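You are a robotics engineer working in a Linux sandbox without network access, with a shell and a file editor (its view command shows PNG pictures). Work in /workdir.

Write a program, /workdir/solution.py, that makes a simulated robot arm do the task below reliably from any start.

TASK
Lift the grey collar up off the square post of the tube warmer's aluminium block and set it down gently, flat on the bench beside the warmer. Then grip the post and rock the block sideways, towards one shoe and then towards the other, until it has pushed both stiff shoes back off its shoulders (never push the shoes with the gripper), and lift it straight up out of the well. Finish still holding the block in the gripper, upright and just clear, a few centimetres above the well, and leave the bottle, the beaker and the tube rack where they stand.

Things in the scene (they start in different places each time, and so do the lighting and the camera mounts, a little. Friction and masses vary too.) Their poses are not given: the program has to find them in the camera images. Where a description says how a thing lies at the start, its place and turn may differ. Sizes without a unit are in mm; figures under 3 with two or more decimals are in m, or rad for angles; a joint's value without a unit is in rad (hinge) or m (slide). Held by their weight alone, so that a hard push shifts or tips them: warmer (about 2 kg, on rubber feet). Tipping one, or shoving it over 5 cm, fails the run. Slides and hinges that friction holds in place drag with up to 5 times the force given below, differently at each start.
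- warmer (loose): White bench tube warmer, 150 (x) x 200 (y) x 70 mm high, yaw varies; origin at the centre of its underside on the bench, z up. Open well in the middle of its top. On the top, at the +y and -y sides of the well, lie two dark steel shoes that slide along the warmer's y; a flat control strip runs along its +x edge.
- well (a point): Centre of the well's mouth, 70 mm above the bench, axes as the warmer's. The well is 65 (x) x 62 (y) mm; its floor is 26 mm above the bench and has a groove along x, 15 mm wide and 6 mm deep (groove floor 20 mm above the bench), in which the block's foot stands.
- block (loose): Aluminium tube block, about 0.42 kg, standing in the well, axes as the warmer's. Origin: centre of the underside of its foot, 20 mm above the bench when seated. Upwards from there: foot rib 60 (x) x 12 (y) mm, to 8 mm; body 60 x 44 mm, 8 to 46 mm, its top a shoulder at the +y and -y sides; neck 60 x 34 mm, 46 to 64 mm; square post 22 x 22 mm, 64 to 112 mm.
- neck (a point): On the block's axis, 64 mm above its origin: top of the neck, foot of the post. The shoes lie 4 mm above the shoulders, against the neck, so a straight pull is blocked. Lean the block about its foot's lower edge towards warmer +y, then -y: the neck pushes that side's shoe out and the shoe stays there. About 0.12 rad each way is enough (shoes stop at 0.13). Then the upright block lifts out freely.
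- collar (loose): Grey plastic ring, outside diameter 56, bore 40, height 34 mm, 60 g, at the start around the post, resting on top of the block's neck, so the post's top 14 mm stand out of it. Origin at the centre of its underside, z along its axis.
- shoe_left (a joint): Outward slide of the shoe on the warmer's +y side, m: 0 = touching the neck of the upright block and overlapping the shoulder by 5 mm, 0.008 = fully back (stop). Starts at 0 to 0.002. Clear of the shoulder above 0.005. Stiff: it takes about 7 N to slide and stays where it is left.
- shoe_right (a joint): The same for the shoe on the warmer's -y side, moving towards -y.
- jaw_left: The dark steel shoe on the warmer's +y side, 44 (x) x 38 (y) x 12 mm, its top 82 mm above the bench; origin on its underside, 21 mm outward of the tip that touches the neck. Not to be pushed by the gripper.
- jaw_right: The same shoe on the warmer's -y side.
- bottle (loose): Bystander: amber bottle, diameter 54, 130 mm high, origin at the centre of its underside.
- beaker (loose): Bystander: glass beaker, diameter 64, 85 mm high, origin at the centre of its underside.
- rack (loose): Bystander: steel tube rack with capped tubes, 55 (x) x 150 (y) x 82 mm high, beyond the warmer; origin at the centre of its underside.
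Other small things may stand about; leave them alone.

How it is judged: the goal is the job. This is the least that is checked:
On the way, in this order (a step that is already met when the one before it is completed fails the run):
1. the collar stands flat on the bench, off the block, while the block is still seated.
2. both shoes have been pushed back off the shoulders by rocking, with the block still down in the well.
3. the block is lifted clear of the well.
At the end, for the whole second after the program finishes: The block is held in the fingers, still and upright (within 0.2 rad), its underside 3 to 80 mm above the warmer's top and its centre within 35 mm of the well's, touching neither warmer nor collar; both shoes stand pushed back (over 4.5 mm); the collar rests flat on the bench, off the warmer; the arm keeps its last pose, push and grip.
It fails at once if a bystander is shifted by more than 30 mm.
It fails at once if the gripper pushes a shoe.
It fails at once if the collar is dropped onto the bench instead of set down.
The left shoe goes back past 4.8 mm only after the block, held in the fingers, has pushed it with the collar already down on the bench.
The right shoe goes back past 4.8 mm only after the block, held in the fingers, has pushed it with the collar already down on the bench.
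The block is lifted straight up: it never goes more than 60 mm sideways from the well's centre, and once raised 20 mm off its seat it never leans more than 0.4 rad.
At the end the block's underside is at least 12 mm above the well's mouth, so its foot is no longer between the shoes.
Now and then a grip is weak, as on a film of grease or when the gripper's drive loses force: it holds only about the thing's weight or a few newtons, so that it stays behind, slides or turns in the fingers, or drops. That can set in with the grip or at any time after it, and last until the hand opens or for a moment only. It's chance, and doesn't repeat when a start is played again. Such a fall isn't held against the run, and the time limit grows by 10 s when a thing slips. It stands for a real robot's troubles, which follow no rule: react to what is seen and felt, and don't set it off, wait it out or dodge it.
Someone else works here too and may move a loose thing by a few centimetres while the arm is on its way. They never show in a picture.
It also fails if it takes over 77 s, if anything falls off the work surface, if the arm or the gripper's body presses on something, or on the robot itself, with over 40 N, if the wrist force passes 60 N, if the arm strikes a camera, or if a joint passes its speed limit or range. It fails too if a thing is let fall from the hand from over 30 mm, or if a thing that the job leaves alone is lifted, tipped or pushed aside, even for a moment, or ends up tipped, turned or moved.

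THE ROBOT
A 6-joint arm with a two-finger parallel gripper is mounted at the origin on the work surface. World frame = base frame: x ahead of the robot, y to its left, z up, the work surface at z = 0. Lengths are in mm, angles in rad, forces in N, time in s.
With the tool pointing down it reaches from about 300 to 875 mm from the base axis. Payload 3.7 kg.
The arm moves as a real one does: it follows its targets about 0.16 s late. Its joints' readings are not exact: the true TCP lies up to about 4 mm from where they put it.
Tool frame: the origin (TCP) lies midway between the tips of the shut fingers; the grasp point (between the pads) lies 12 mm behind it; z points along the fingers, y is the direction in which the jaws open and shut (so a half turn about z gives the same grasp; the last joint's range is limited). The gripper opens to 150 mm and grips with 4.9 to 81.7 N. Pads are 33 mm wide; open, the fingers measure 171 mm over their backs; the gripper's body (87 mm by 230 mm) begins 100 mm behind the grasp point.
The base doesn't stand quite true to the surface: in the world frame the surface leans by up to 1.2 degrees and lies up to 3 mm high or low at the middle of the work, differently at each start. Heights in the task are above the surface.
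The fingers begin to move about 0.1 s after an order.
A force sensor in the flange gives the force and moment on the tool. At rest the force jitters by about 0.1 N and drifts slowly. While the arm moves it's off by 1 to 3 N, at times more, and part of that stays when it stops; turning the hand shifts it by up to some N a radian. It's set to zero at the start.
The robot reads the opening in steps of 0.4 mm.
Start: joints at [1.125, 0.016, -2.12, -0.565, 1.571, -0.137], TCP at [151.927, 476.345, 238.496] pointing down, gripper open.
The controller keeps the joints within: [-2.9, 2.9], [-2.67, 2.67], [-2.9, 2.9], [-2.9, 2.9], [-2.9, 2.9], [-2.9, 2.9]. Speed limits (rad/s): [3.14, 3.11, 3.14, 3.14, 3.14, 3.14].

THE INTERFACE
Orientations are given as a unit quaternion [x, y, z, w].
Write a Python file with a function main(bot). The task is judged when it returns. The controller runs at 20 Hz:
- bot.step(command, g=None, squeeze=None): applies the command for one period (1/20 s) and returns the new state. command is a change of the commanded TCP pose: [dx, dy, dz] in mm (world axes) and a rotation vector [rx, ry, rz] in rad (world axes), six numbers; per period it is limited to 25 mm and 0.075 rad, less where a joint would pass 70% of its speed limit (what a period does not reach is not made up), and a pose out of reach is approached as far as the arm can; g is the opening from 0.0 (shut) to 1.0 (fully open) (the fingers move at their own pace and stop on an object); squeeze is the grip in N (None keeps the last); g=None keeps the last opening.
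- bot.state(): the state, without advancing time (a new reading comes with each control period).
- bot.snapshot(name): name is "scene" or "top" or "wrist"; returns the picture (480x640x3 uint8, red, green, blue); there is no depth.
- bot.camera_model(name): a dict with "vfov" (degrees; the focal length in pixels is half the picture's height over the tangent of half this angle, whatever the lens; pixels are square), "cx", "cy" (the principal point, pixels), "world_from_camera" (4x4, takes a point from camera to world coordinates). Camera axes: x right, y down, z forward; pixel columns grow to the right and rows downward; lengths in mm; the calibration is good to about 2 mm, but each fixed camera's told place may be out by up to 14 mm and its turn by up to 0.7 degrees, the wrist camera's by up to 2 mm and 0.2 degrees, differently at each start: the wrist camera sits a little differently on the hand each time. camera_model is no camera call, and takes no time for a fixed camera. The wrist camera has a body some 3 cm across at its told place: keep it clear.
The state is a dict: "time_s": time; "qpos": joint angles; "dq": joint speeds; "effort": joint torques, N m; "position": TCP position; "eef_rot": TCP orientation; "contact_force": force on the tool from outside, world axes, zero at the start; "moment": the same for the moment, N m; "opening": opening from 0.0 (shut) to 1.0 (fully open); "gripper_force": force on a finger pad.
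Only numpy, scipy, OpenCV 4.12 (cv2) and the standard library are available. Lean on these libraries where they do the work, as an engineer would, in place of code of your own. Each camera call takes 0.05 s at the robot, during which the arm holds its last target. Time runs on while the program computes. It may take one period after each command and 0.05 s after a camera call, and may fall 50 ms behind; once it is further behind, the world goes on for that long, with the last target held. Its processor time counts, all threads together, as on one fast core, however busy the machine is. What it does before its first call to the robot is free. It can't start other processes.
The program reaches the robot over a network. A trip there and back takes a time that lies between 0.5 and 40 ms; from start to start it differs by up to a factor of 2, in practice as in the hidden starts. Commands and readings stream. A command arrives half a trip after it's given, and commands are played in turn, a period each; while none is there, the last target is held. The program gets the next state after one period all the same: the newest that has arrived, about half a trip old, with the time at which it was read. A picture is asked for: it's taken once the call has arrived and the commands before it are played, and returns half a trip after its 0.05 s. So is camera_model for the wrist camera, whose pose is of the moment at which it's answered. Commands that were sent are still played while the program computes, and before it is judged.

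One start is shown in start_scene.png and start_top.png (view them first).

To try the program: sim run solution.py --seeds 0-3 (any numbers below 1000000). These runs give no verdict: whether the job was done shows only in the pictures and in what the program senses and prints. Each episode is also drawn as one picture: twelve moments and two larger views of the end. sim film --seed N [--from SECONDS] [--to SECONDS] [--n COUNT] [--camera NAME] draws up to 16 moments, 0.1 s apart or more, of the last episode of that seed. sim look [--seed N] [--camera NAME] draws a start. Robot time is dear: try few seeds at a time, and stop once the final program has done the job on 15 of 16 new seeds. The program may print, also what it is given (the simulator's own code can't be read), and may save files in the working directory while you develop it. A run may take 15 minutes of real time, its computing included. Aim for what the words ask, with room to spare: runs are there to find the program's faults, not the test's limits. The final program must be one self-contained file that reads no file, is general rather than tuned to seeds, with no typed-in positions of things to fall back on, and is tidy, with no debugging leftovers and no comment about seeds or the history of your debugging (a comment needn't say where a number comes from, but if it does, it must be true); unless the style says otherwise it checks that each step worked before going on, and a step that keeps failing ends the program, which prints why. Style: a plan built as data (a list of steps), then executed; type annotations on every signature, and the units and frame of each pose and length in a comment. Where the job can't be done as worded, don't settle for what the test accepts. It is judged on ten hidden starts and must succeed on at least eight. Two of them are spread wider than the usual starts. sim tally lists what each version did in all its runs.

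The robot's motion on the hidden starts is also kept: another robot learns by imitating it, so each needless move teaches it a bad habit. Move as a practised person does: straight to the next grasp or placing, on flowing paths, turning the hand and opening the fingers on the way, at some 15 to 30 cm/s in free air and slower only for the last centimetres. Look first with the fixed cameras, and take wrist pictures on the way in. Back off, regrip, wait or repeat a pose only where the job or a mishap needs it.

View /workdir/start_scene.png

View /workdir/start_top.png

```bash
cd /workdir; ls -la; sim --help; sim run --help; sim look --help; sim film --help; python3 -V; nproc
```

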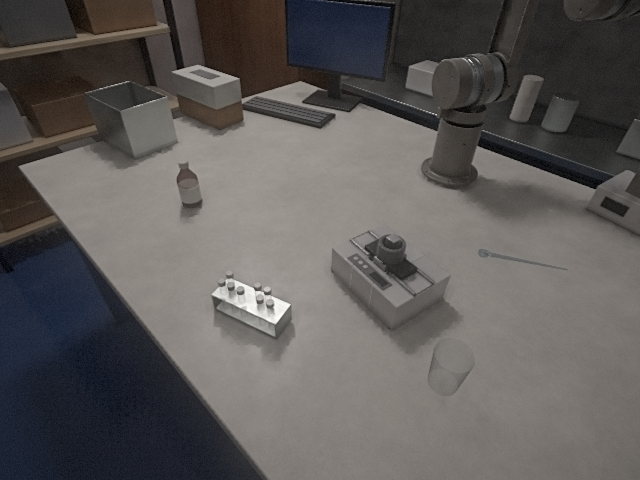

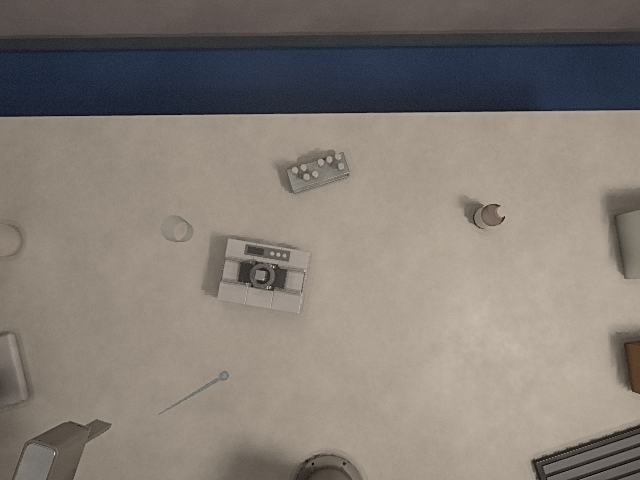

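```text
total 752
drwxr-xr-x  3 agent agent   4096 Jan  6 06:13 .
drwxr-xr-x 23 root  root    4096 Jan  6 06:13 ..
drwxr-xr-x  2 agent agent   4096 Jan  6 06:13 pics
-rw-r--r--  1 agent agent 391369 Jan  1  1970 start_scene.png
-rw-r--r--  1 agent agent 363958 Jan  1  1970 start_top.png
usage: sim [-h] {run,look,film,tally} ...

positional arguments:
  {run,look,film,tally}

options:
  -h, --help            show this help message and exit
usage: sim run [-h] [--seeds SEEDS] [--film] program

positional arguments:
  program

options:
  -h, --help     show this help message and exit
  --seeds SEEDS
  --film
usage: sim look [-h] [--seed SEED] [--camera CAMERA]

options:
  -h, --help       show this help message and exit
  --seed SEED
  --camera CAMERA
usage: sim film [-h] [--seed SEED] [--from START] [--to STOP] [--n N]
                [--camera CAMERA]

options:
  -h, --help       show this help message and exit
  --seed SEED
  --from START
  --to STOP
  --n N
  --camera CAMERA
Python 3.13.15
4
```

```bash
cd /workdir; for s in 0 1 2 3 4 5; do sim look --seed $s --camera top; done; sim look --seed 0 --camera wrist; sim look --seed 1; ls pics; sim tally
```

```text
picture: /workdir/pics/look_1.png
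picture: /workdir/pics/look_2.png
picture: /workdir/pics/look_3.png
picture: /workdir/pics/look_4.png
picture: /workdir/pics/look_5.png
picture: /workdir/pics/look_6.png
picture: /workdir/pics/look_7.png
picture: /workdir/pics/look_8.png
look_1.png
look_2.png
look_3.png
look_4.png
look_5.png
look_6.png
look_7.png
look_8.png
no runs yet
```

```bash
cd /workdir; python3 -c "
import cv2,numpy as np
im=[cv2.imread(f'pics/look_{i}.png') for i in range(1,9)]
print([i.shape for i in im])
cv2.imwrite('m.png',np.vstack([np.hstack(im[0:3]),np.hstack(im[3:6])]))
"
```

View /workdir/m.png

View /workdir/pics/look_7.png

View /workdir/pics/look_8.png

```text
[(480, 640, 3), (480, 640, 3), (480, 640, 3), (480, 640, 3), (480, 640, 3), (480, 640, 3), (480, 640, 3), (480, 640, 3)]
```

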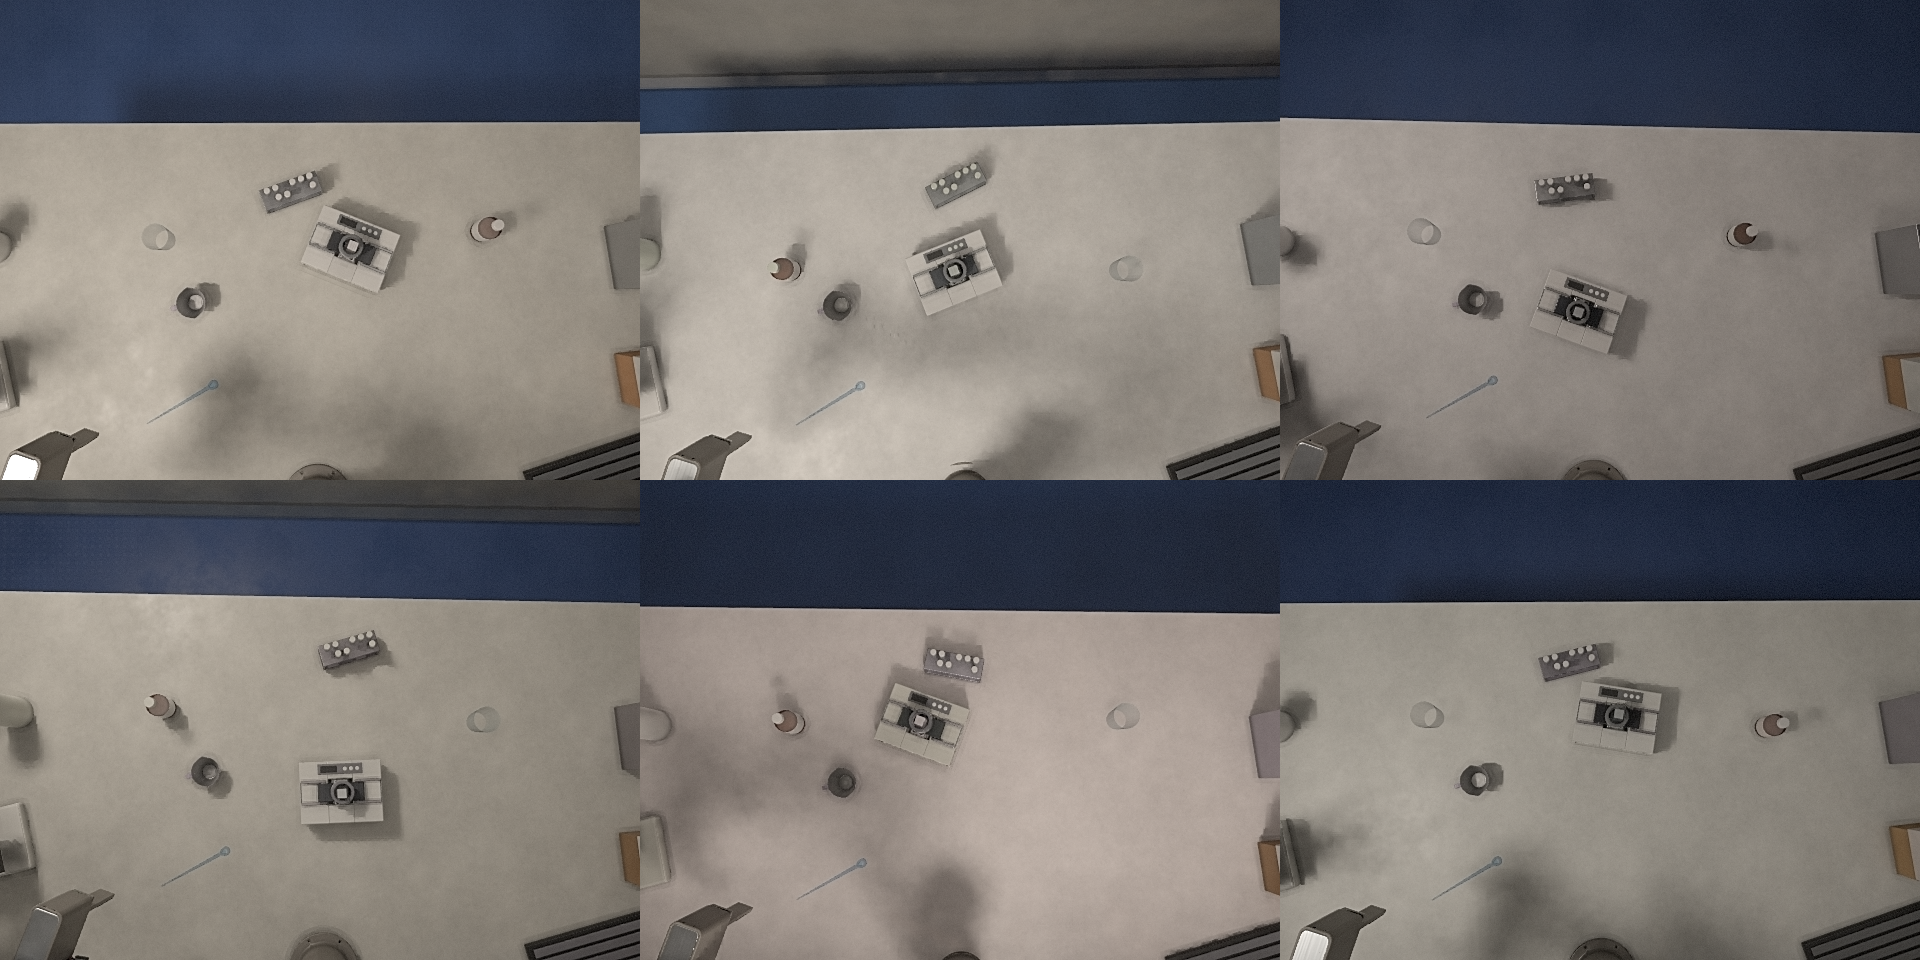

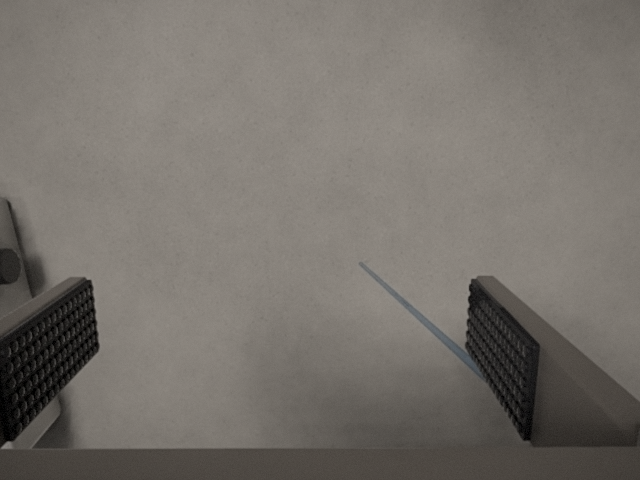

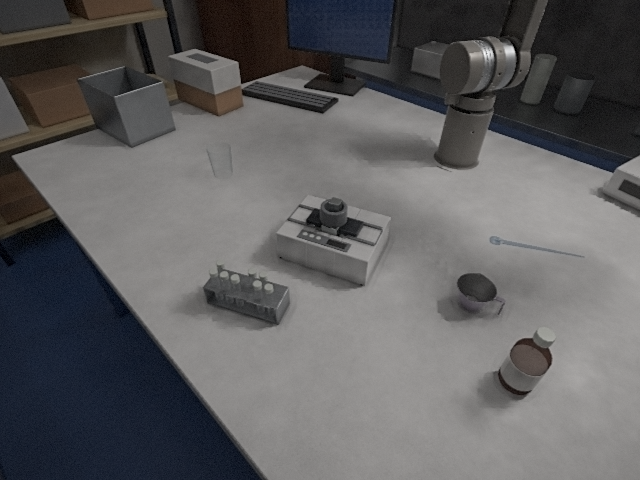

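```bash
cd /workdir; mkdir -p d; cat > probe.py <<'E'
import numpy as np, cv2, pickle, time
def main(bot):
    np.set_printoptions(precision=3,suppress=True)
    s=bot.state(); print(s)
    out={'s':s}
    for n in ('top','scene','wrist'):
        m=bot.camera_model(n); print(n,m); out[n]=(m,bot.snapshot(n))
    pickle.dump(out,open(f'/workdir/d/p{int(time.time()*1000)}.pkl','wb'))
E
time sim run probe.py --seeds 0-1; ls d
```

```text
seed 0: ran (1.46 s)
  peaks (forces smoothed over 0.04 s; joint_speed as a share of its limit): {'wrist_N': 0.02, 'joint_speed': 0.0}
  printed:
    {'time_s': 0.0, 'qpos': array([ 1.125,  0.016, -2.12 , -0.564,  1.571, -0.137]), 'dq': array([ 0.002, -0.001, -0.003, -0.001, -0.003, -0.   ]), 'effort': array([ -0.04 , -17.435,  16.641,  -4.746,  -0.013,   0.002]), 'position': array([151.71 , 475.865, 237.793]), 'eef_rot': array([ 0.807,  0.59 , -0.001,  0.   ]), 'contact_force': array([0., 0., 0.]), 'moment': array([-0., -0.,  0.]), 'gripper_force': 0.0, 'opening': 0.99964}
    top {'vfov': 53.70951916491846, 'cx': 316.6054469313207, 'cy': 242.63557350103622, 'world_from_camera': array([[  -0.013,   -0.995,    0.101,  514.791],
           [  -1.   ,    0.014,    0.008,   -9.05 ],
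           [  -0.01 ,   -0.1  ,   -0.995, 1218.429],
           [   0.   ,    0.   ,    0.   ,    1.   ]])}
    scene {'vfov': 64.02286008264497, 'cx': 318.19429879432136, 'cy': 239.69249302870517, 'world_from_camera': array([[  -0.735,    0.452,   -0.505, 1018.879],
           [   0.677,    0.515,   -0.526,  442.143],
           [   0.022,   -0.728,   -0.685,  633.15 ],
           [   0.   ,    0.   ,    0.   ,    1.   ]])}
    wrist {'vfov': 48.228685904813716, 'cx': 322.19560611159943, 'cy': 247.12666678784439, 'world_from_camera': array([[  0.952,  -0.296,  -0.074, 190.397],
           [ -0.305,  -0.924,  -0.229, 544.297],
           [ -0.001,   0.241,  -0.971, 443.848],
           [  0.   ,   0.   ,   0.   ,   1.   ]])}
seed 1: ran (1.45 s)
  peaks (forces smoothed over 0.04 s; joint_speed as a share of its limit): {'wrist_N': 0.02, 'joint_speed': 0.0}
  printed:
    {'time_s': 0.0, 'qpos': array([ 1.125,  0.016, -2.12 , -0.564,  1.571, -0.137]), 'dq': array([-0.001,  0.001, -0.003,  0.   ,  0.004,  0.003]), 'effort': array([ -0.293, -17.029,  16.805,  -4.771,  -0.022,   0.004]), 'position': array([151.682, 475.857, 237.763]), 'eef_rot': array([ 0.807,  0.59 , -0.001,  0.   ]), 'contact_force': array([0., 0., 0.]), 'moment': array([0.005, 0.003, 0.002]), 'gripper_force': 0.0, 'opening': 0.99964}
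    top {'vfov': 53.70951916491846, 'cx': 316.6054469313207, 'cy': 242.63557350103622, 'world_from_camera': array([[  -0.02 ,   -0.995,    0.095,  507.371],
           [  -1.   ,    0.02 ,    0.005,   19.457],
           [  -0.007,   -0.094,   -0.996, 1232.464],
           [   0.   ,    0.   ,    0.   ,    1.   ]])}
    scene {'vfov': 64.02286008264497, 'cx': 318.19429879432136, 'cy': 239.69249302870517, 'world_from_camera': array([[  -0.71 ,    0.456,   -0.536, 1034.434],
           [   0.704,    0.48 ,   -0.523,  430.717],
           [   0.019,   -0.749,   -0.662,  572.347],
           [   0.   ,    0.   ,    0.   ,    1.   ]])}
    wrist {'vfov': 48.228685904813716, 'cx': 322.19560611159943, 'cy': 247.12666678784439, 'world_from_camera': array([[  0.952,  -0.296,  -0.074, 190.391],
           [ -0.305,  -0.924,  -0.229, 544.295],
           [ -0.001,   0.241,  -0.971, 443.849],
           [  0.   ,   0.   ,   0.   ,   1.   ]])}
2 run
p1799216104132.pkl
p1799216104172.pkl

real	0m4.860s
user	0m0.053s
sys	0m0.027s
```

```bash
cd /workdir; python3 -c "
import cv2,numpy as np
c=[(353,247),(315,271),(298,313),(342,312),(281,242),(338,236)]
o=[]
for i,(x,y) in enumerate(c):
    im=cv2.imread(f'pics/look_{i+1}.png')[y-64:y+64,x-64:x+64]
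    o.append(cv2.resize(im,None,fx=5,fy=5,interpolation=cv2.INTER_CUBIC))
cv2.imwrite('m.png',np.vstack([np.hstack(o[0:3]),np.hstack(o[3:6])]))
"
```

View /workdir/m.png

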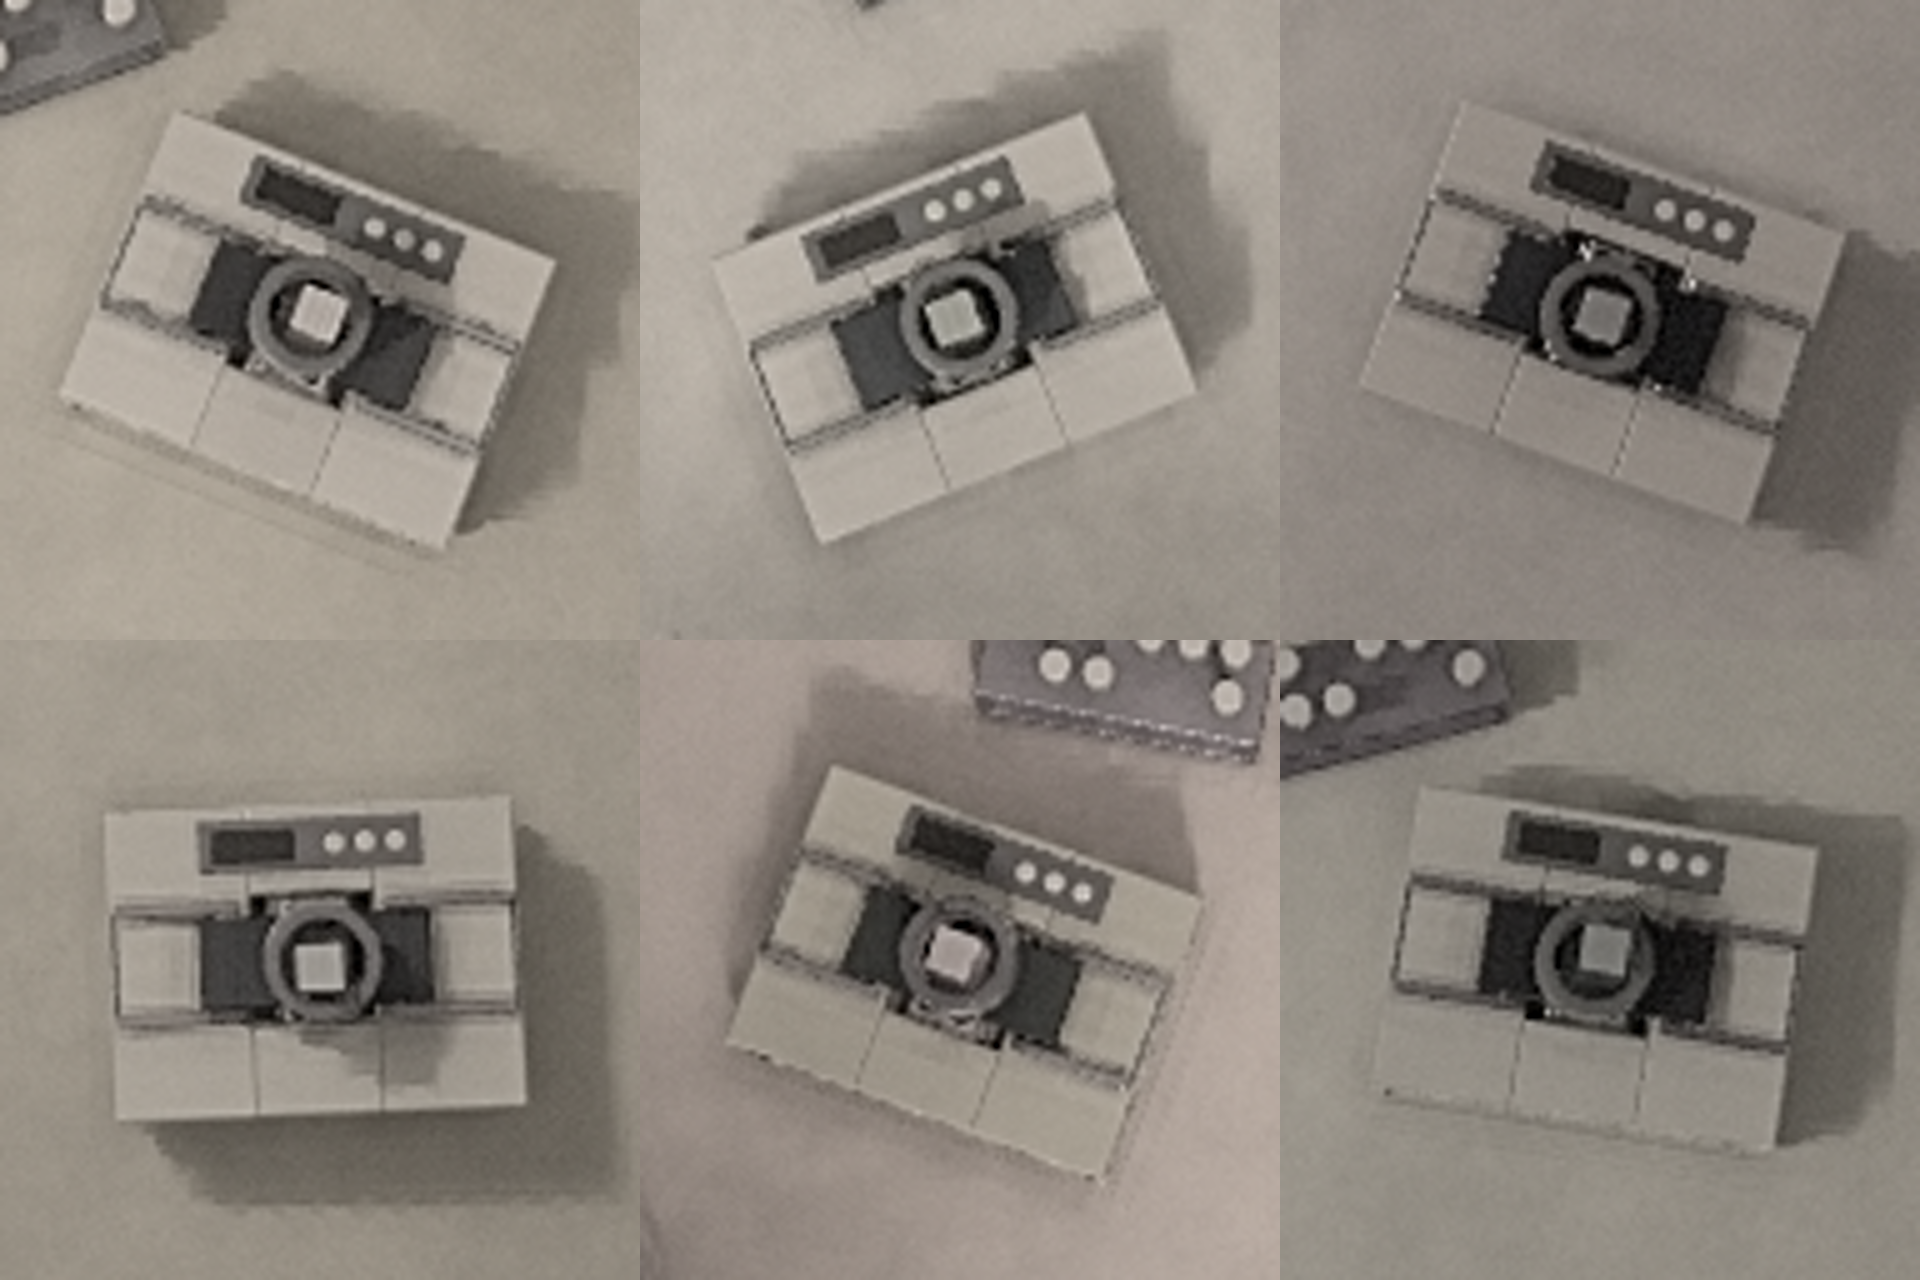

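```bash
cd /workdir; cat > probe.py <<'E'
import numpy as np, cv2, pickle, time
from scipy.spatial.transform import Rotation as Rot
def K(m):
    f=240/np.tan(np.radians(m['vfov'])/2); return np.array([[f,0,m['cx']],[0,f,m['cy']],[0,0,1]])
def rect(img,m,z,x0,y0,res,nx,ny):
    P=K(m)@np.linalg.inv(m['world_from_camera'])[:3]
    H=P@np.array([[res,0,x0],[0,res,y0],[0,0,z],[0,0,1]])
    return cv2.warpPerspective(img,H,(nx,ny),flags=cv2.INTER_LINEAR|cv2.WARP_INVERSE_MAP,borderMode=cv2.BORDER_REPLICATE)
def tmpl(yaw,res,r=76):
    a=np.arange(-r,r+.1,res); X,Y=np.meshgrid(a,a); c,s=np.cos(yaw),np.sin(yaw); x=c*X+s*Y;y=-s*X+c*Y
    t=np.ones_like(x)
    t[(abs(x-56)<13)&(abs(y)<54)]=.55; t[(abs(x-56)<8)&(abs(y-28)<20)]=.25
    t[(abs(x)<22)&(abs(y)<56)]=.25; t[(abs(x)<32)&(abs(y)<31)]=.45
    return cv2.GaussianBlur(t.astype('f4'),(0,0),.8)
def find(img,m):
    g=cv2.GaussianBlur(cv2.cvtColor(img,cv2.COLOR_RGB2GRAY).astype('f4'),(0,0),1)
    res=4;R=rect(g,m,78,220,-420,res,170,210);best=(-1,)
    for yaw in np.arange(-np.pi,np.pi,.06):
        _,v,_,l=cv2.minMaxLoc(cv2.matchTemplate(R,tmpl(yaw,res),cv2.TM_CCOEFF_NORMED))
        if v>best[0]:best=(v,220+l[0]*res+76,-420+l[1]*res+76,yaw)
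    return best
def main(bot):
    np.set_printoptions(precision=2,suppress=True,linewidth=200)
    s=bot.state(); m=bot.camera_model('top'); im=bot.snapshot('top')
    v,x,y,yaw=find(im,m); print(v,x,y,yaw)
    out={'top':(m,im),'w':[],'est':(x,y,yaw),'log':[]}
    p=np.array(s['position']);R=Rot.from_quat(s['eef_rot'])
    def go(p1,R1,T):
        nonlocal p,R
        n=int(T*20);p0=p.copy();R0=R;rv=(R1*R0.inv()).as_rotvec()
        for i in range(1,n+1):
            u=i/n;u=u*u*(3-2*u);q=p0+(p1-p0)*u;Q=Rot.from_rotvec(rv*u)*R0
            st=bot.step([*(q-p),*(Q*R.inv()).as_rotvec()]);p,R=q,Q
            out['log'].append((p,st))
    R1=Rot.from_euler('z',yaw)*Rot.from_euler('x',np.pi)
    for z,T in((260,3),(200,.6),(150,.6)):
        go(np.array([x,y,z]),R1,T); go(p,R,.4)
        im=bot.snapshot('wrist');out['w'].append((bot.camera_model('wrist'),im,bot.state()))
        print(p,bot.state()['position'],bot.state()['contact_force'])
    for g in (.55,.3,0):
        for i in range(25): st=bot.step([0]*6,g=g); out['log'].append((p,st))
        im=bot.snapshot('wrist');out['w'].append((bot.camera_model('wrist'),im,bot.state()))
    pickle.dump(out,open(f'/workdir/d/h{int(x)}.pkl','wb'))
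E
sim run probe.py --seeds 0-1; ls d pics;  python3 -c "
import cv2,numpy as np,pickle,glob
for k,f in enumerate(sorted(glob.glob('d/h*'))):
    o=[w[1][...,::-1] for w in pickle.load(open(f,'rb'))['w']]
    cv2.imwrite(f'm{k}.png',np.vstack([np.hstack(o[0:3]),np.hstack(o[3:6])]))
"
```

View /workdir/m0.png

View /workdir/m1.png

```text
seed 0: ran (10.82 s)
  peaks (forces smoothed over 0.04 s; joint_speed as a share of its limit): {'wrist_N': 0.9, 'joint_speed': 0.26}
  printed:
    0.8097086548805237 616 -80 -0.38159265358979066
    [616. -80. 260.] [616.04 -79.14 260.92] [ 4.8  -7.71 -0.03]
    [616. -80. 200.] [616.43 -79.58 201.12] [ 5.06 -7.71 -0.31]
    [616. -80. 150.] [616.44 -79.6  151.12] [ 4.99 -7.82  0.13]
seed 1: ran (10.82 s)
  peaks (forces smoothed over 0.04 s; joint_speed as a share of its limit): {'wrist_N': 0.89, 'joint_speed': 0.22}
  printed:
    0.8301975131034851 548 32 0.39840734641021003
    [548.  32. 260.] [548.07  32.78 260.82] [-3.59 -0.18 -0.1 ]
    [548.  32. 200.] [548.51  32.49 201.23] [-3.73 -0.49 -0.14]
    [548.  32. 150.] [548.5   32.47 151.18] [-3.68 -0.61  0.31]
seed 0 drawn, picture: /workdir/pics/film_4_0.png
seed 1 drawn, picture: /workdir/pics/film_4_1.png
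2 run
d:
h548.pkl
h616.pkl
p1799216104132.pkl
p1799216104172.pkl

pics:
film_4_0.png
film_4_1.png
look_1.png
look_2.png
look_3.png
look_4.png
look_5.png
look_6.png
look_7.png
look_8.png
```

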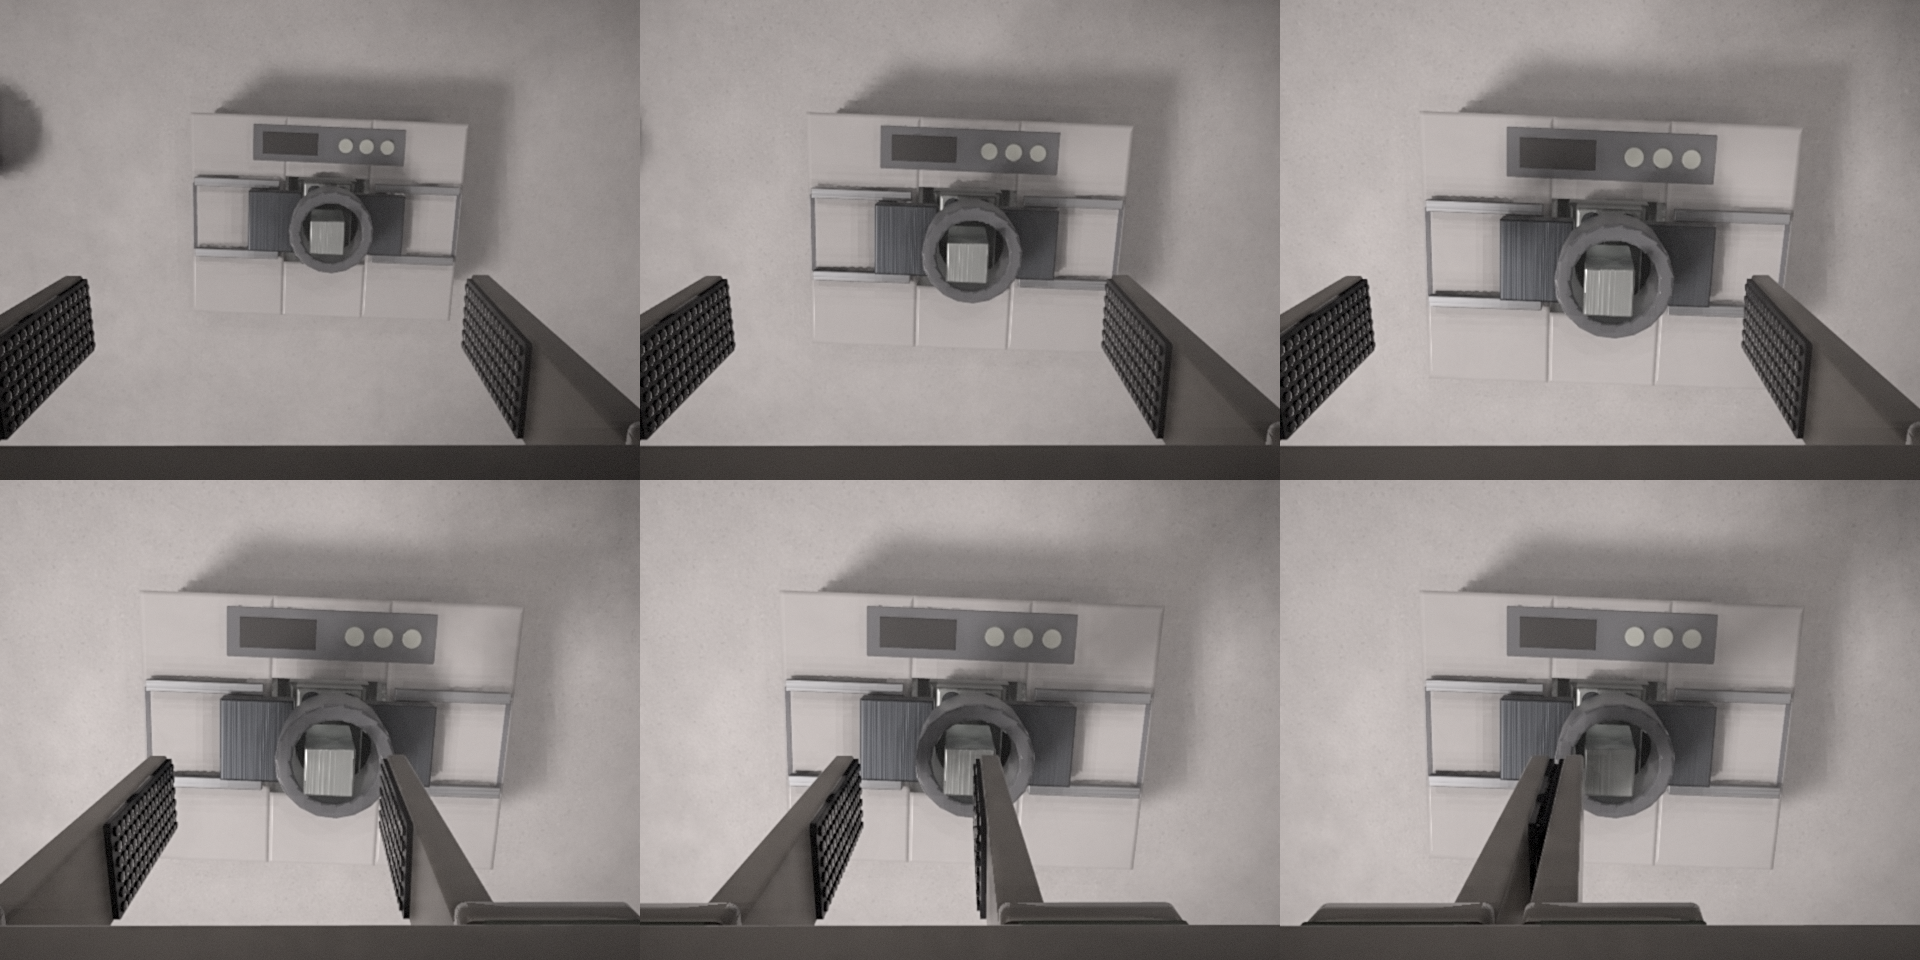

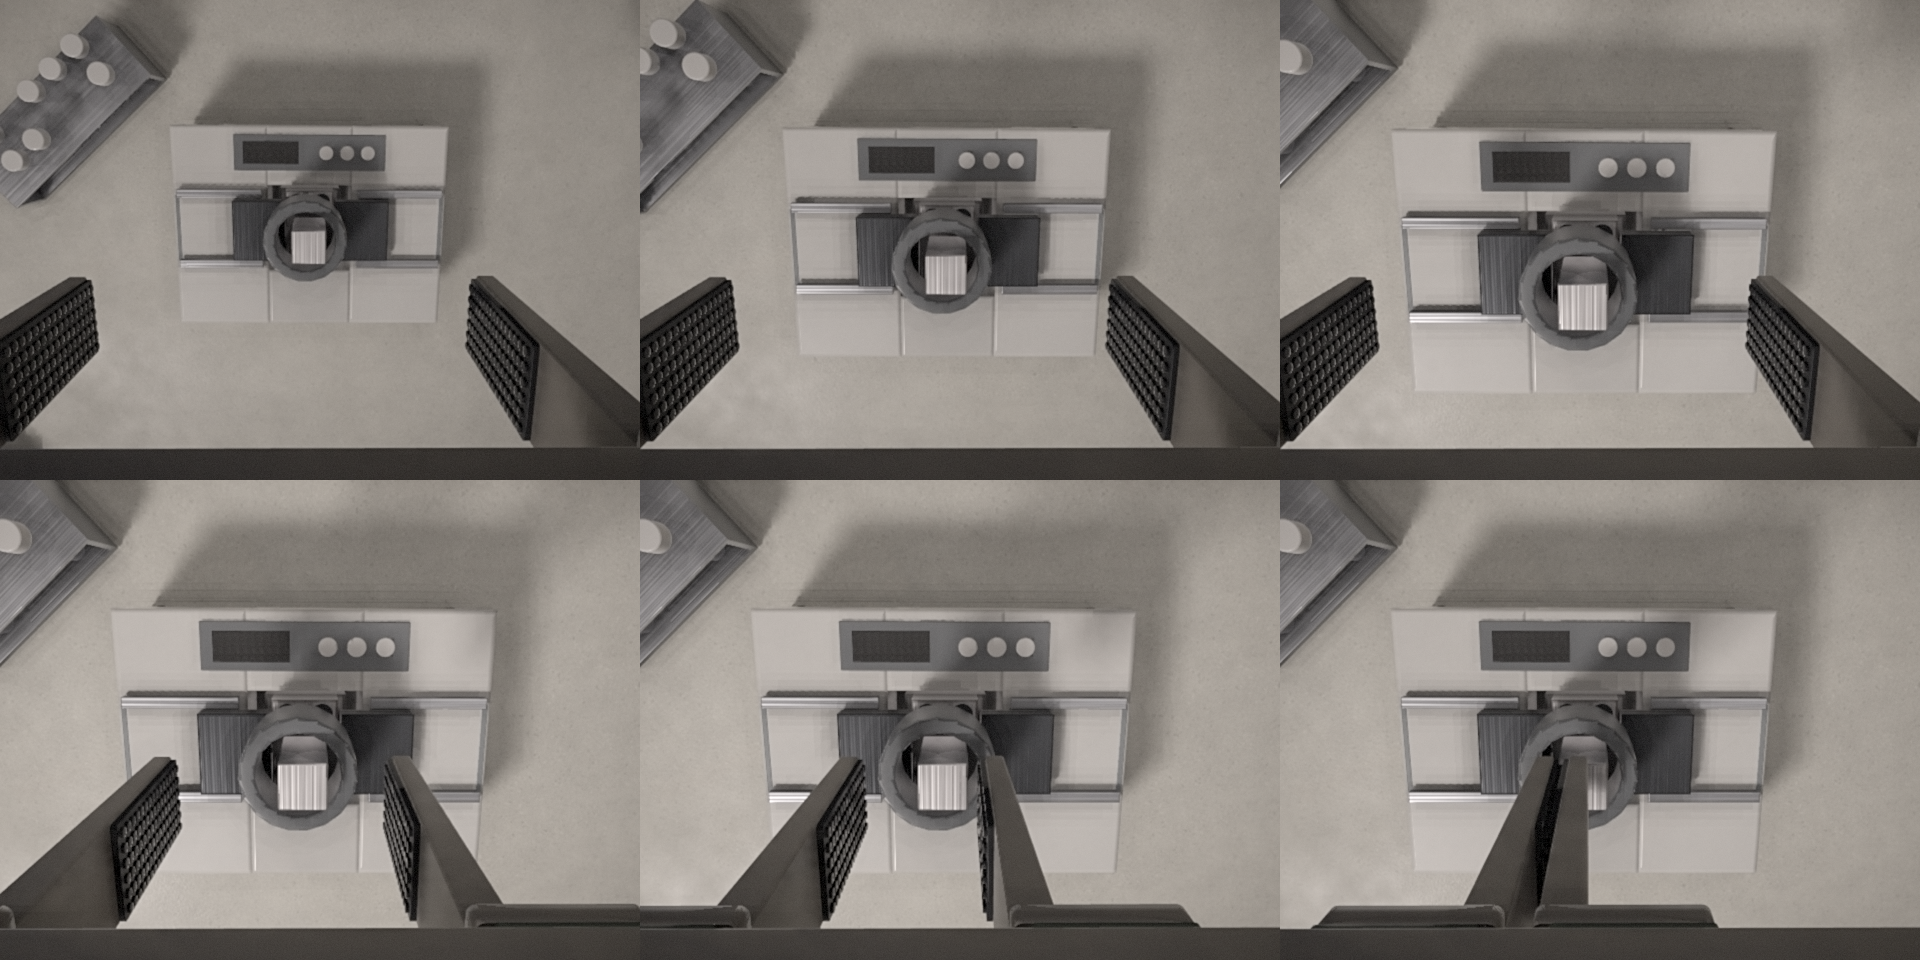

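```bash
cd /workdir; cat > r.py <<'E'
import cv2,numpy as np,pickle,glob
from probe import *
from scipy.optimize import least_squares
d=pickle.load(open('d/h616.pkl','rb'))
m,im,s=d['w'][2]
cv2.imwrite('m0.png',cv2.resize(im[90:400,90:520,::-1],None,fx=4,fy=4,interpolation=cv2.INTER_CUBIC))
for f in ('d/h616.pkl','d/h548.pkl'):
  d=pickle.load(open(f,'rb'))
  np.set_printoptions(precision=3,suppress=True,linewidth=200)
  for m,im,s in d['w'][:3]:
    T=np.eye(4);T[:3,:3]=Rot.from_quat(s['eef_rot']).as_matrix();T[:3,3]=s['position']
    print((np.linalg.inv(T)@m['world_from_camera'])[:3].ravel())
for i,(p,s) in enumerate(d['log']):
    if i%2==0 and i<140: print(i,round(s['time_s'],3),p,s['position']-p,s['contact_force'],s['moment'],round(s['opening'],3))
print([round(s['opening']*150,1) for p,s in d['log'][108:]])
E
python3 r.py
```

View /workdir/m0.png

```text
[  -0.001   -0.971   -0.239   76.598    1.      -0.001   -0.001   16.021    0.001   -0.239    0.971 -206.198]
[  -0.001   -0.971   -0.239   76.613    1.      -0.001   -0.001   16.005    0.001   -0.239    0.971 -206.235]
[  -0.001   -0.971   -0.239   76.607    1.      -0.001   -0.001   16.013    0.001   -0.239    0.971 -206.243]
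[  -0.001   -0.971   -0.239   76.61     1.      -0.001   -0.001   16.021    0.001   -0.239    0.971 -206.254]
[  -0.001   -0.971   -0.239   76.608    1.      -0.001   -0.001   16.017    0.001   -0.239    0.971 -206.19 ]
[  -0.001   -0.971   -0.239   76.608    1.      -0.001   -0.001   16.014    0.001   -0.239    0.971 -206.25 ]
0 0.1 [152.008 475.491 237.781] [-0.318  0.349 -0.019] [ 0.188 -0.029  0.057] [ 0.008  0.002 -0.001] 1.0
2 0.2 [154.555 472.639 237.924] [-2.782  3.167 -0.168] [-0.229  0.165 -0.175] [ 0.023  0.018 -0.001] 1.0
4 0.3 [159.48  467.124 238.2  ] [-6.078  7.26  -0.232] [-0.444  0.691  0.116] [0.033 0.03  0.008] 1.0
6 0.4 [166.606 459.143 238.6  ] [-9.253 11.078 -0.199] [-0.169  0.415  0.57 ] [0.03  0.032 0.009] 1.0
8 0.5 [175.758 448.893 239.114] [-12.181  14.584  -0.081] [-0.464  1.389  0.666] [0.027 0.023 0.005] 1.0
10 0.6 [186.76  436.572 239.731] [-14.92   17.685  -0.11 ] [-0.391  0.706 -0.081] [0.02  0.03  0.008] 1.0
12 0.7 [199.434 422.377 240.442] [-17.429  20.548  -0.202] [-0.243  0.276 -1.261] [0.018 0.022 0.004] 1.0
14 0.8 [213.606 406.505 241.237] [-19.754  23.244  -0.298] [-0.869 -0.306  0.129] [0.014 0.016 0.006] 1.0
16 0.9 [229.1   389.153 242.107] [-21.861  25.665  -0.361] [-0.72   0.639  0.019] [0.023 0.016 0.014] 1.0
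18 1.0 [245.738 370.519 243.04 ] [-23.721  27.778  -0.462] [-0.76  -0.377  1.213] [0.011 0.01  0.003] 1.0
20 1.1 [263.344 350.8   244.028] [-25.299  29.612  -0.491] [-2.214  0.029 -0.21 ] [0.009 0.017 0.006] 1.0
22 1.2 [281.744 330.194 245.06 ] [-26.626  31.158  -0.506] [-1.031 -0.016 -0.621] [0.007 0.008 0.008] 1.0
24 1.3 [300.76  308.897 246.127] [-27.703  32.395  -0.538] [-1.743 -0.16   1.806] [0.007 0.007 0.019] 1.0
26 1.4 [320.216 287.107 247.219] [-28.493  33.31   -0.549] [-0.353  0.231 -0.515] [0.001 0.014 0.004] 1.0
28 1.5 [339.937 265.021 248.326] [-29.049  33.931  -0.558] [-1.535 -0.46  -0.327] [-0.001  0.008  0.011] 1.0
30 1.6 [359.745 242.836 249.437] [-29.851  33.907  -1.236] [-2.448  1.664 -1.895] [-0.    -0.002  0.005] 1.0
32 1.7 [379.466 220.75  250.544] [-30.04   33.835  -0.753] [-2.905 -1.208 -0.536] [-0.009  0.007  0.005] 1.0
34 1.8 [398.922 198.96  251.635] [-29.721  33.595  -0.3  ] [-3.016  0.642  1.532] [-0.016  0.004  0.004] 1.0
36 1.9 [417.938 177.663 252.702] [-29.295  32.978  -0.299] [-1.629 -0.028  1.316] [-0.013  0.005  0.001] 1.0
38 2.0 [436.337 157.057 253.735] [-28.564  32.039  -0.241] [-2.211 -0.303 -0.632] [-0.011 -0.003  0.009] 1.0
40 2.1 [453.944 137.338 254.723] [-27.612  30.773  -0.205] [-2.408 -0.29  -0.221] [-0.022  0.004  0.006] 1.0
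42 2.2 [470.582 118.704 255.656] [-26.296  29.196  -0.067] [-1.432  0.399 -1.473] [-0.025  0.001 -0.001] 1.0
44 2.3 [486.075 101.353 256.525] [-24.716  27.331   0.016] [-1.383 -0.11   0.262] [-0.022  0.002 -0.   ] 1.0
46 2.4 [500.247  85.481 257.321] [-22.893  25.152   0.149] [-2.404 -1.516  1.372] [-0.019 -0.007  0.01 ] 1.0
48 2.5 [512.922  71.285 258.032] [-20.786  22.617   0.262] [-2.244  0.045  0.095] [-0.032 -0.001  0.004] 1.0
50 2.6 [523.924  58.964 258.649] [-18.413  19.824   0.359] [-3.636  0.036  0.365] [-0.037  0.002  0.003] 1.0
52 2.7 [533.076  48.715 259.163] [-15.47   16.922   0.479] [-3.077 -1.577  0.888] [-0.038 -0.009  0.001] 1.0
54 2.8 [540.202  40.733 259.562] [-12.219  13.856   0.45 ] [-3.446 -0.889  1.018] [-0.03  -0.012  0.006] 1.0
56 2.9 [545.127  35.218 259.839] [-8.901 10.484  0.341] [-3.824 -0.414 -0.04 ] [-0.04  -0.013  0.   ] 1.0
58 3.0 [547.673  32.366 259.982] [-5.368  6.678  0.406] [-4.033 -1.042 -0.095] [-0.045 -0.018 -0.003] 1.0
60 3.1 [548.  32. 260.] [-1.953  2.911  0.517] [-3.605 -0.759 -0.083] [-0.037 -0.015  0.002] 1.0
62 3.2 [548.  32. 260.] [-0.466  1.295  0.616] [-3.059 -0.416 -0.274] [-0.031 -0.002 -0.003] 1.0
64 3.3 [548.  32. 260.] [-0.15   0.939  0.768] [-3.758 -0.646 -0.022] [-0.011  0.009 -0.004] 1.0
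66 3.4 [548.  32. 260.] [-0.022  0.891  0.814] [-3.583 -0.388  0.253] [-0.011 -0.    -0.005] 1.0
68 3.55 [548.     32.    258.819] [0.13  0.732 2.007] [-3.386 -0.124 -0.019] [-0.012  0.006  0.004] 1.0
70 3.65 [548.     32.    250.625] [0.308 0.609 9.683] [-3.665 -0.345 -0.205] [-0.008  0.024  0.   ] 1.0
72 3.75 [548.     32.    237.431] [ 1.291  0.526 18.715] [-2.284 -0.264  0.795] [-0.015  0.008  0.008] 1.0
74 3.85 [548.     32.    222.569] [ 0.902  0.494 22.43 ] [-3.062 -0.117 -0.247] [-0.011  0.004 -0.007] 1.0
76 3.95 [548.     32.    209.375] [ 0.413  0.515 21.401] [-4.711 -0.992 -1.725] [-0.006  0.001 -0.008] 1.0
78 4.05 [548.     32.    201.181] [-0.079  0.559 15.414] [-3.301  0.275 -0.002] [-0.012 -0.003 -0.002] 1.0
80 4.15 [548.  32. 200.] [-0.717  0.528  5.57 ] [-3.176 -0.893 -0.276] [-0.011  0.006 -0.006] 1.0
82 4.25 [548.  32. 200.] [-0.661  0.558  0.949] [-3.539 -1.041 -0.734] [-0.012  0.012 -0.005] 1.0
84 4.35 [548.  32. 200.] [0.29  0.484 1.13 ] [-3.695 -0.445  0.473] [-0.013  0.003 -0.005] 1.0
86 4.45 [548.  32. 200.] [0.64  0.475 1.378] [-3.91  -0.646 -0.083] [-0.012  0.007 -0.002] 1.0
88 4.608 [548.     32.    199.016] [0.44  0.495 2.125] [-3.761 -0.55  -0.255] [-0.009  0.013 -0.007] 1.0
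90 4.708 [548.     32.    192.188] [0.665 0.496 8.623] [-3.531 -1.172  0.205] [-0.012  0.024  0.002] 1.0
92 4.808 [548.     32.    181.192] [ 1.102  0.416 15.778] [-3.425 -0.478  1.194] [-0.012  0.002 -0.001] 1.0
94 4.908 [548.     32.    168.808] [ 0.782  0.484 18.829] [-3.71  -0.826  0.257] [-0.014  0.006 -0.007] 1.0
96 5.008 [548.     32.    157.812] [ 0.288  0.515 17.805] [-3.997 -0.746  0.633] [-0.011  0.006 -0.004] 1.0
98 5.108 [548.     32.    150.984] [-0.175  0.508 12.767] [-3.192 -0.469  0.107] [-0.01   0.001 -0.003] 1.0
100 5.208 [548.  32. 150.] [-0.677  0.568  4.603] [-3.203 -0.409 -0.53 ] [-0.018  0.01  -0.002] 1.0
102 5.308 [548.  32. 150.] [-0.596  0.569  0.844] [-3.728 -0.448 -0.247] [-0.014  0.002  0.003] 1.0
104 5.408 [548.  32. 150.] [0.261 0.527 1.036] [-3.593 -0.809  0.18 ] [-0.013 -0.01  -0.002] 1.0
106 5.508 [548.  32. 150.] [0.563 0.503 1.255] [-3.477 -0.693  0.354] [-0.017  0.008 -0.001] 1.0
108 5.658 [548.  32. 150.] [0.456 0.489 1.171] [-3.8   -0.613  0.4  ] [-0.017  0.012  0.002] 1.0
110 5.758 [548.  32. 150.] [0.43  0.477 1.153] [-3.761 -0.54   0.181] [-0.008  0.004  0.   ] 0.975
112 5.858 [548.  32. 150.] [0.366 0.492 1.058] [-3.599 -0.713  0.162] [-0.015  0.011 -0.006] 0.873
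114 5.958 [548.  32. 150.] [0.344 0.481 1.02 ] [-3.701 -0.657  0.321] [-0.007 -0.001 -0.006] 0.756
116 6.058 [548.  32. 150.] [0.274 0.481 0.846] [-3.716 -0.861  0.256] [-0.009  0.013 -0.003] 0.639
118 6.158 [548.  32. 150.] [0.25  0.5   0.752] [-3.482 -0.715  0.208] [-0.009  0.008 -0.008] 0.562
120 6.258 [548.  32. 150.] [0.25  0.474 0.728] [-3.874 -0.548  0.145] [-0.017  0.002 -0.003] 0.552
122 6.358 [548.  32. 150.] [0.251 0.489 0.716] [-3.625 -0.567  0.22 ] [-0.016  0.002 -0.002] 0.55
124 6.458 [548.  32. 150.] [0.263 0.519 0.757] [-4.055 -0.608  0.386] [-0.008  0.015 -0.004] 0.55
126 6.558 [548.  32. 150.] [0.25  0.493 0.737] [-3.607 -0.908  0.294] [-0.016  0.004 -0.01 ] 0.55
128 6.658 [548.  32. 150.] [0.229 0.476 0.718] [-3.903 -0.668  0.212] [-0.015  0.004  0.   ] 0.55
130 6.758 [548.  32. 150.] [0.239 0.5   0.729] [-3.819 -0.532  0.386] [-0.01   0.007 -0.004] 0.55
132 6.858 [548.  32. 150.] [0.267 0.517 0.747] [-3.735 -0.449  0.287] [-0.015  0.01  -0.005] 0.55
134 7.008 [548.  32. 150.] [0.239 0.501 0.725] [-3.721 -0.842  0.315] [-0.019  0.006 -0.01 ] 0.55
136 7.108 [548.  32. 150.] [0.252 0.52  0.767] [-3.699 -0.476  0.412] [-0.01   0.009 -0.005] 0.477
138 7.208 [548.  32. 150.] [0.231 0.482 0.719] [-3.775 -0.816  0.355] [-0.016  0.013 -0.003] 0.366
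[149.9, 149.9, 146.2, 139.1, 130.9, 122.3, 113.4, 104.4, 95.9, 87.7, 84.3, 83.2, 82.8, 82.4, 82.4, 82.4, 82.4, 82.4, 82.4, 82.4, 82.4, 82.4, 82.4, 82.4, 82.4, 82.4, 82.4, 78.7, 71.6, 63.4, 54.8, 48.5, 46.3, 45.5, 45.1, 45.1, 45.1, 45.1, 45.1, 45.1, 45.1, 45.1, 45.1, 45.1, 45.1, 45.1, 45.1, 45.1, 45.1, 45.1, 45.1, 45.1, 41.0, 33.9, 25.7, 17.2, 8.6, 3.0, 1.1, 0.4, 0.4, 0.4, 0.4, 0.4, 0.4, 0.4, 0.4, 0.4, 0.4, 0.4, 0.4, 0.4, 0.4, 0.4, 0.4]
```

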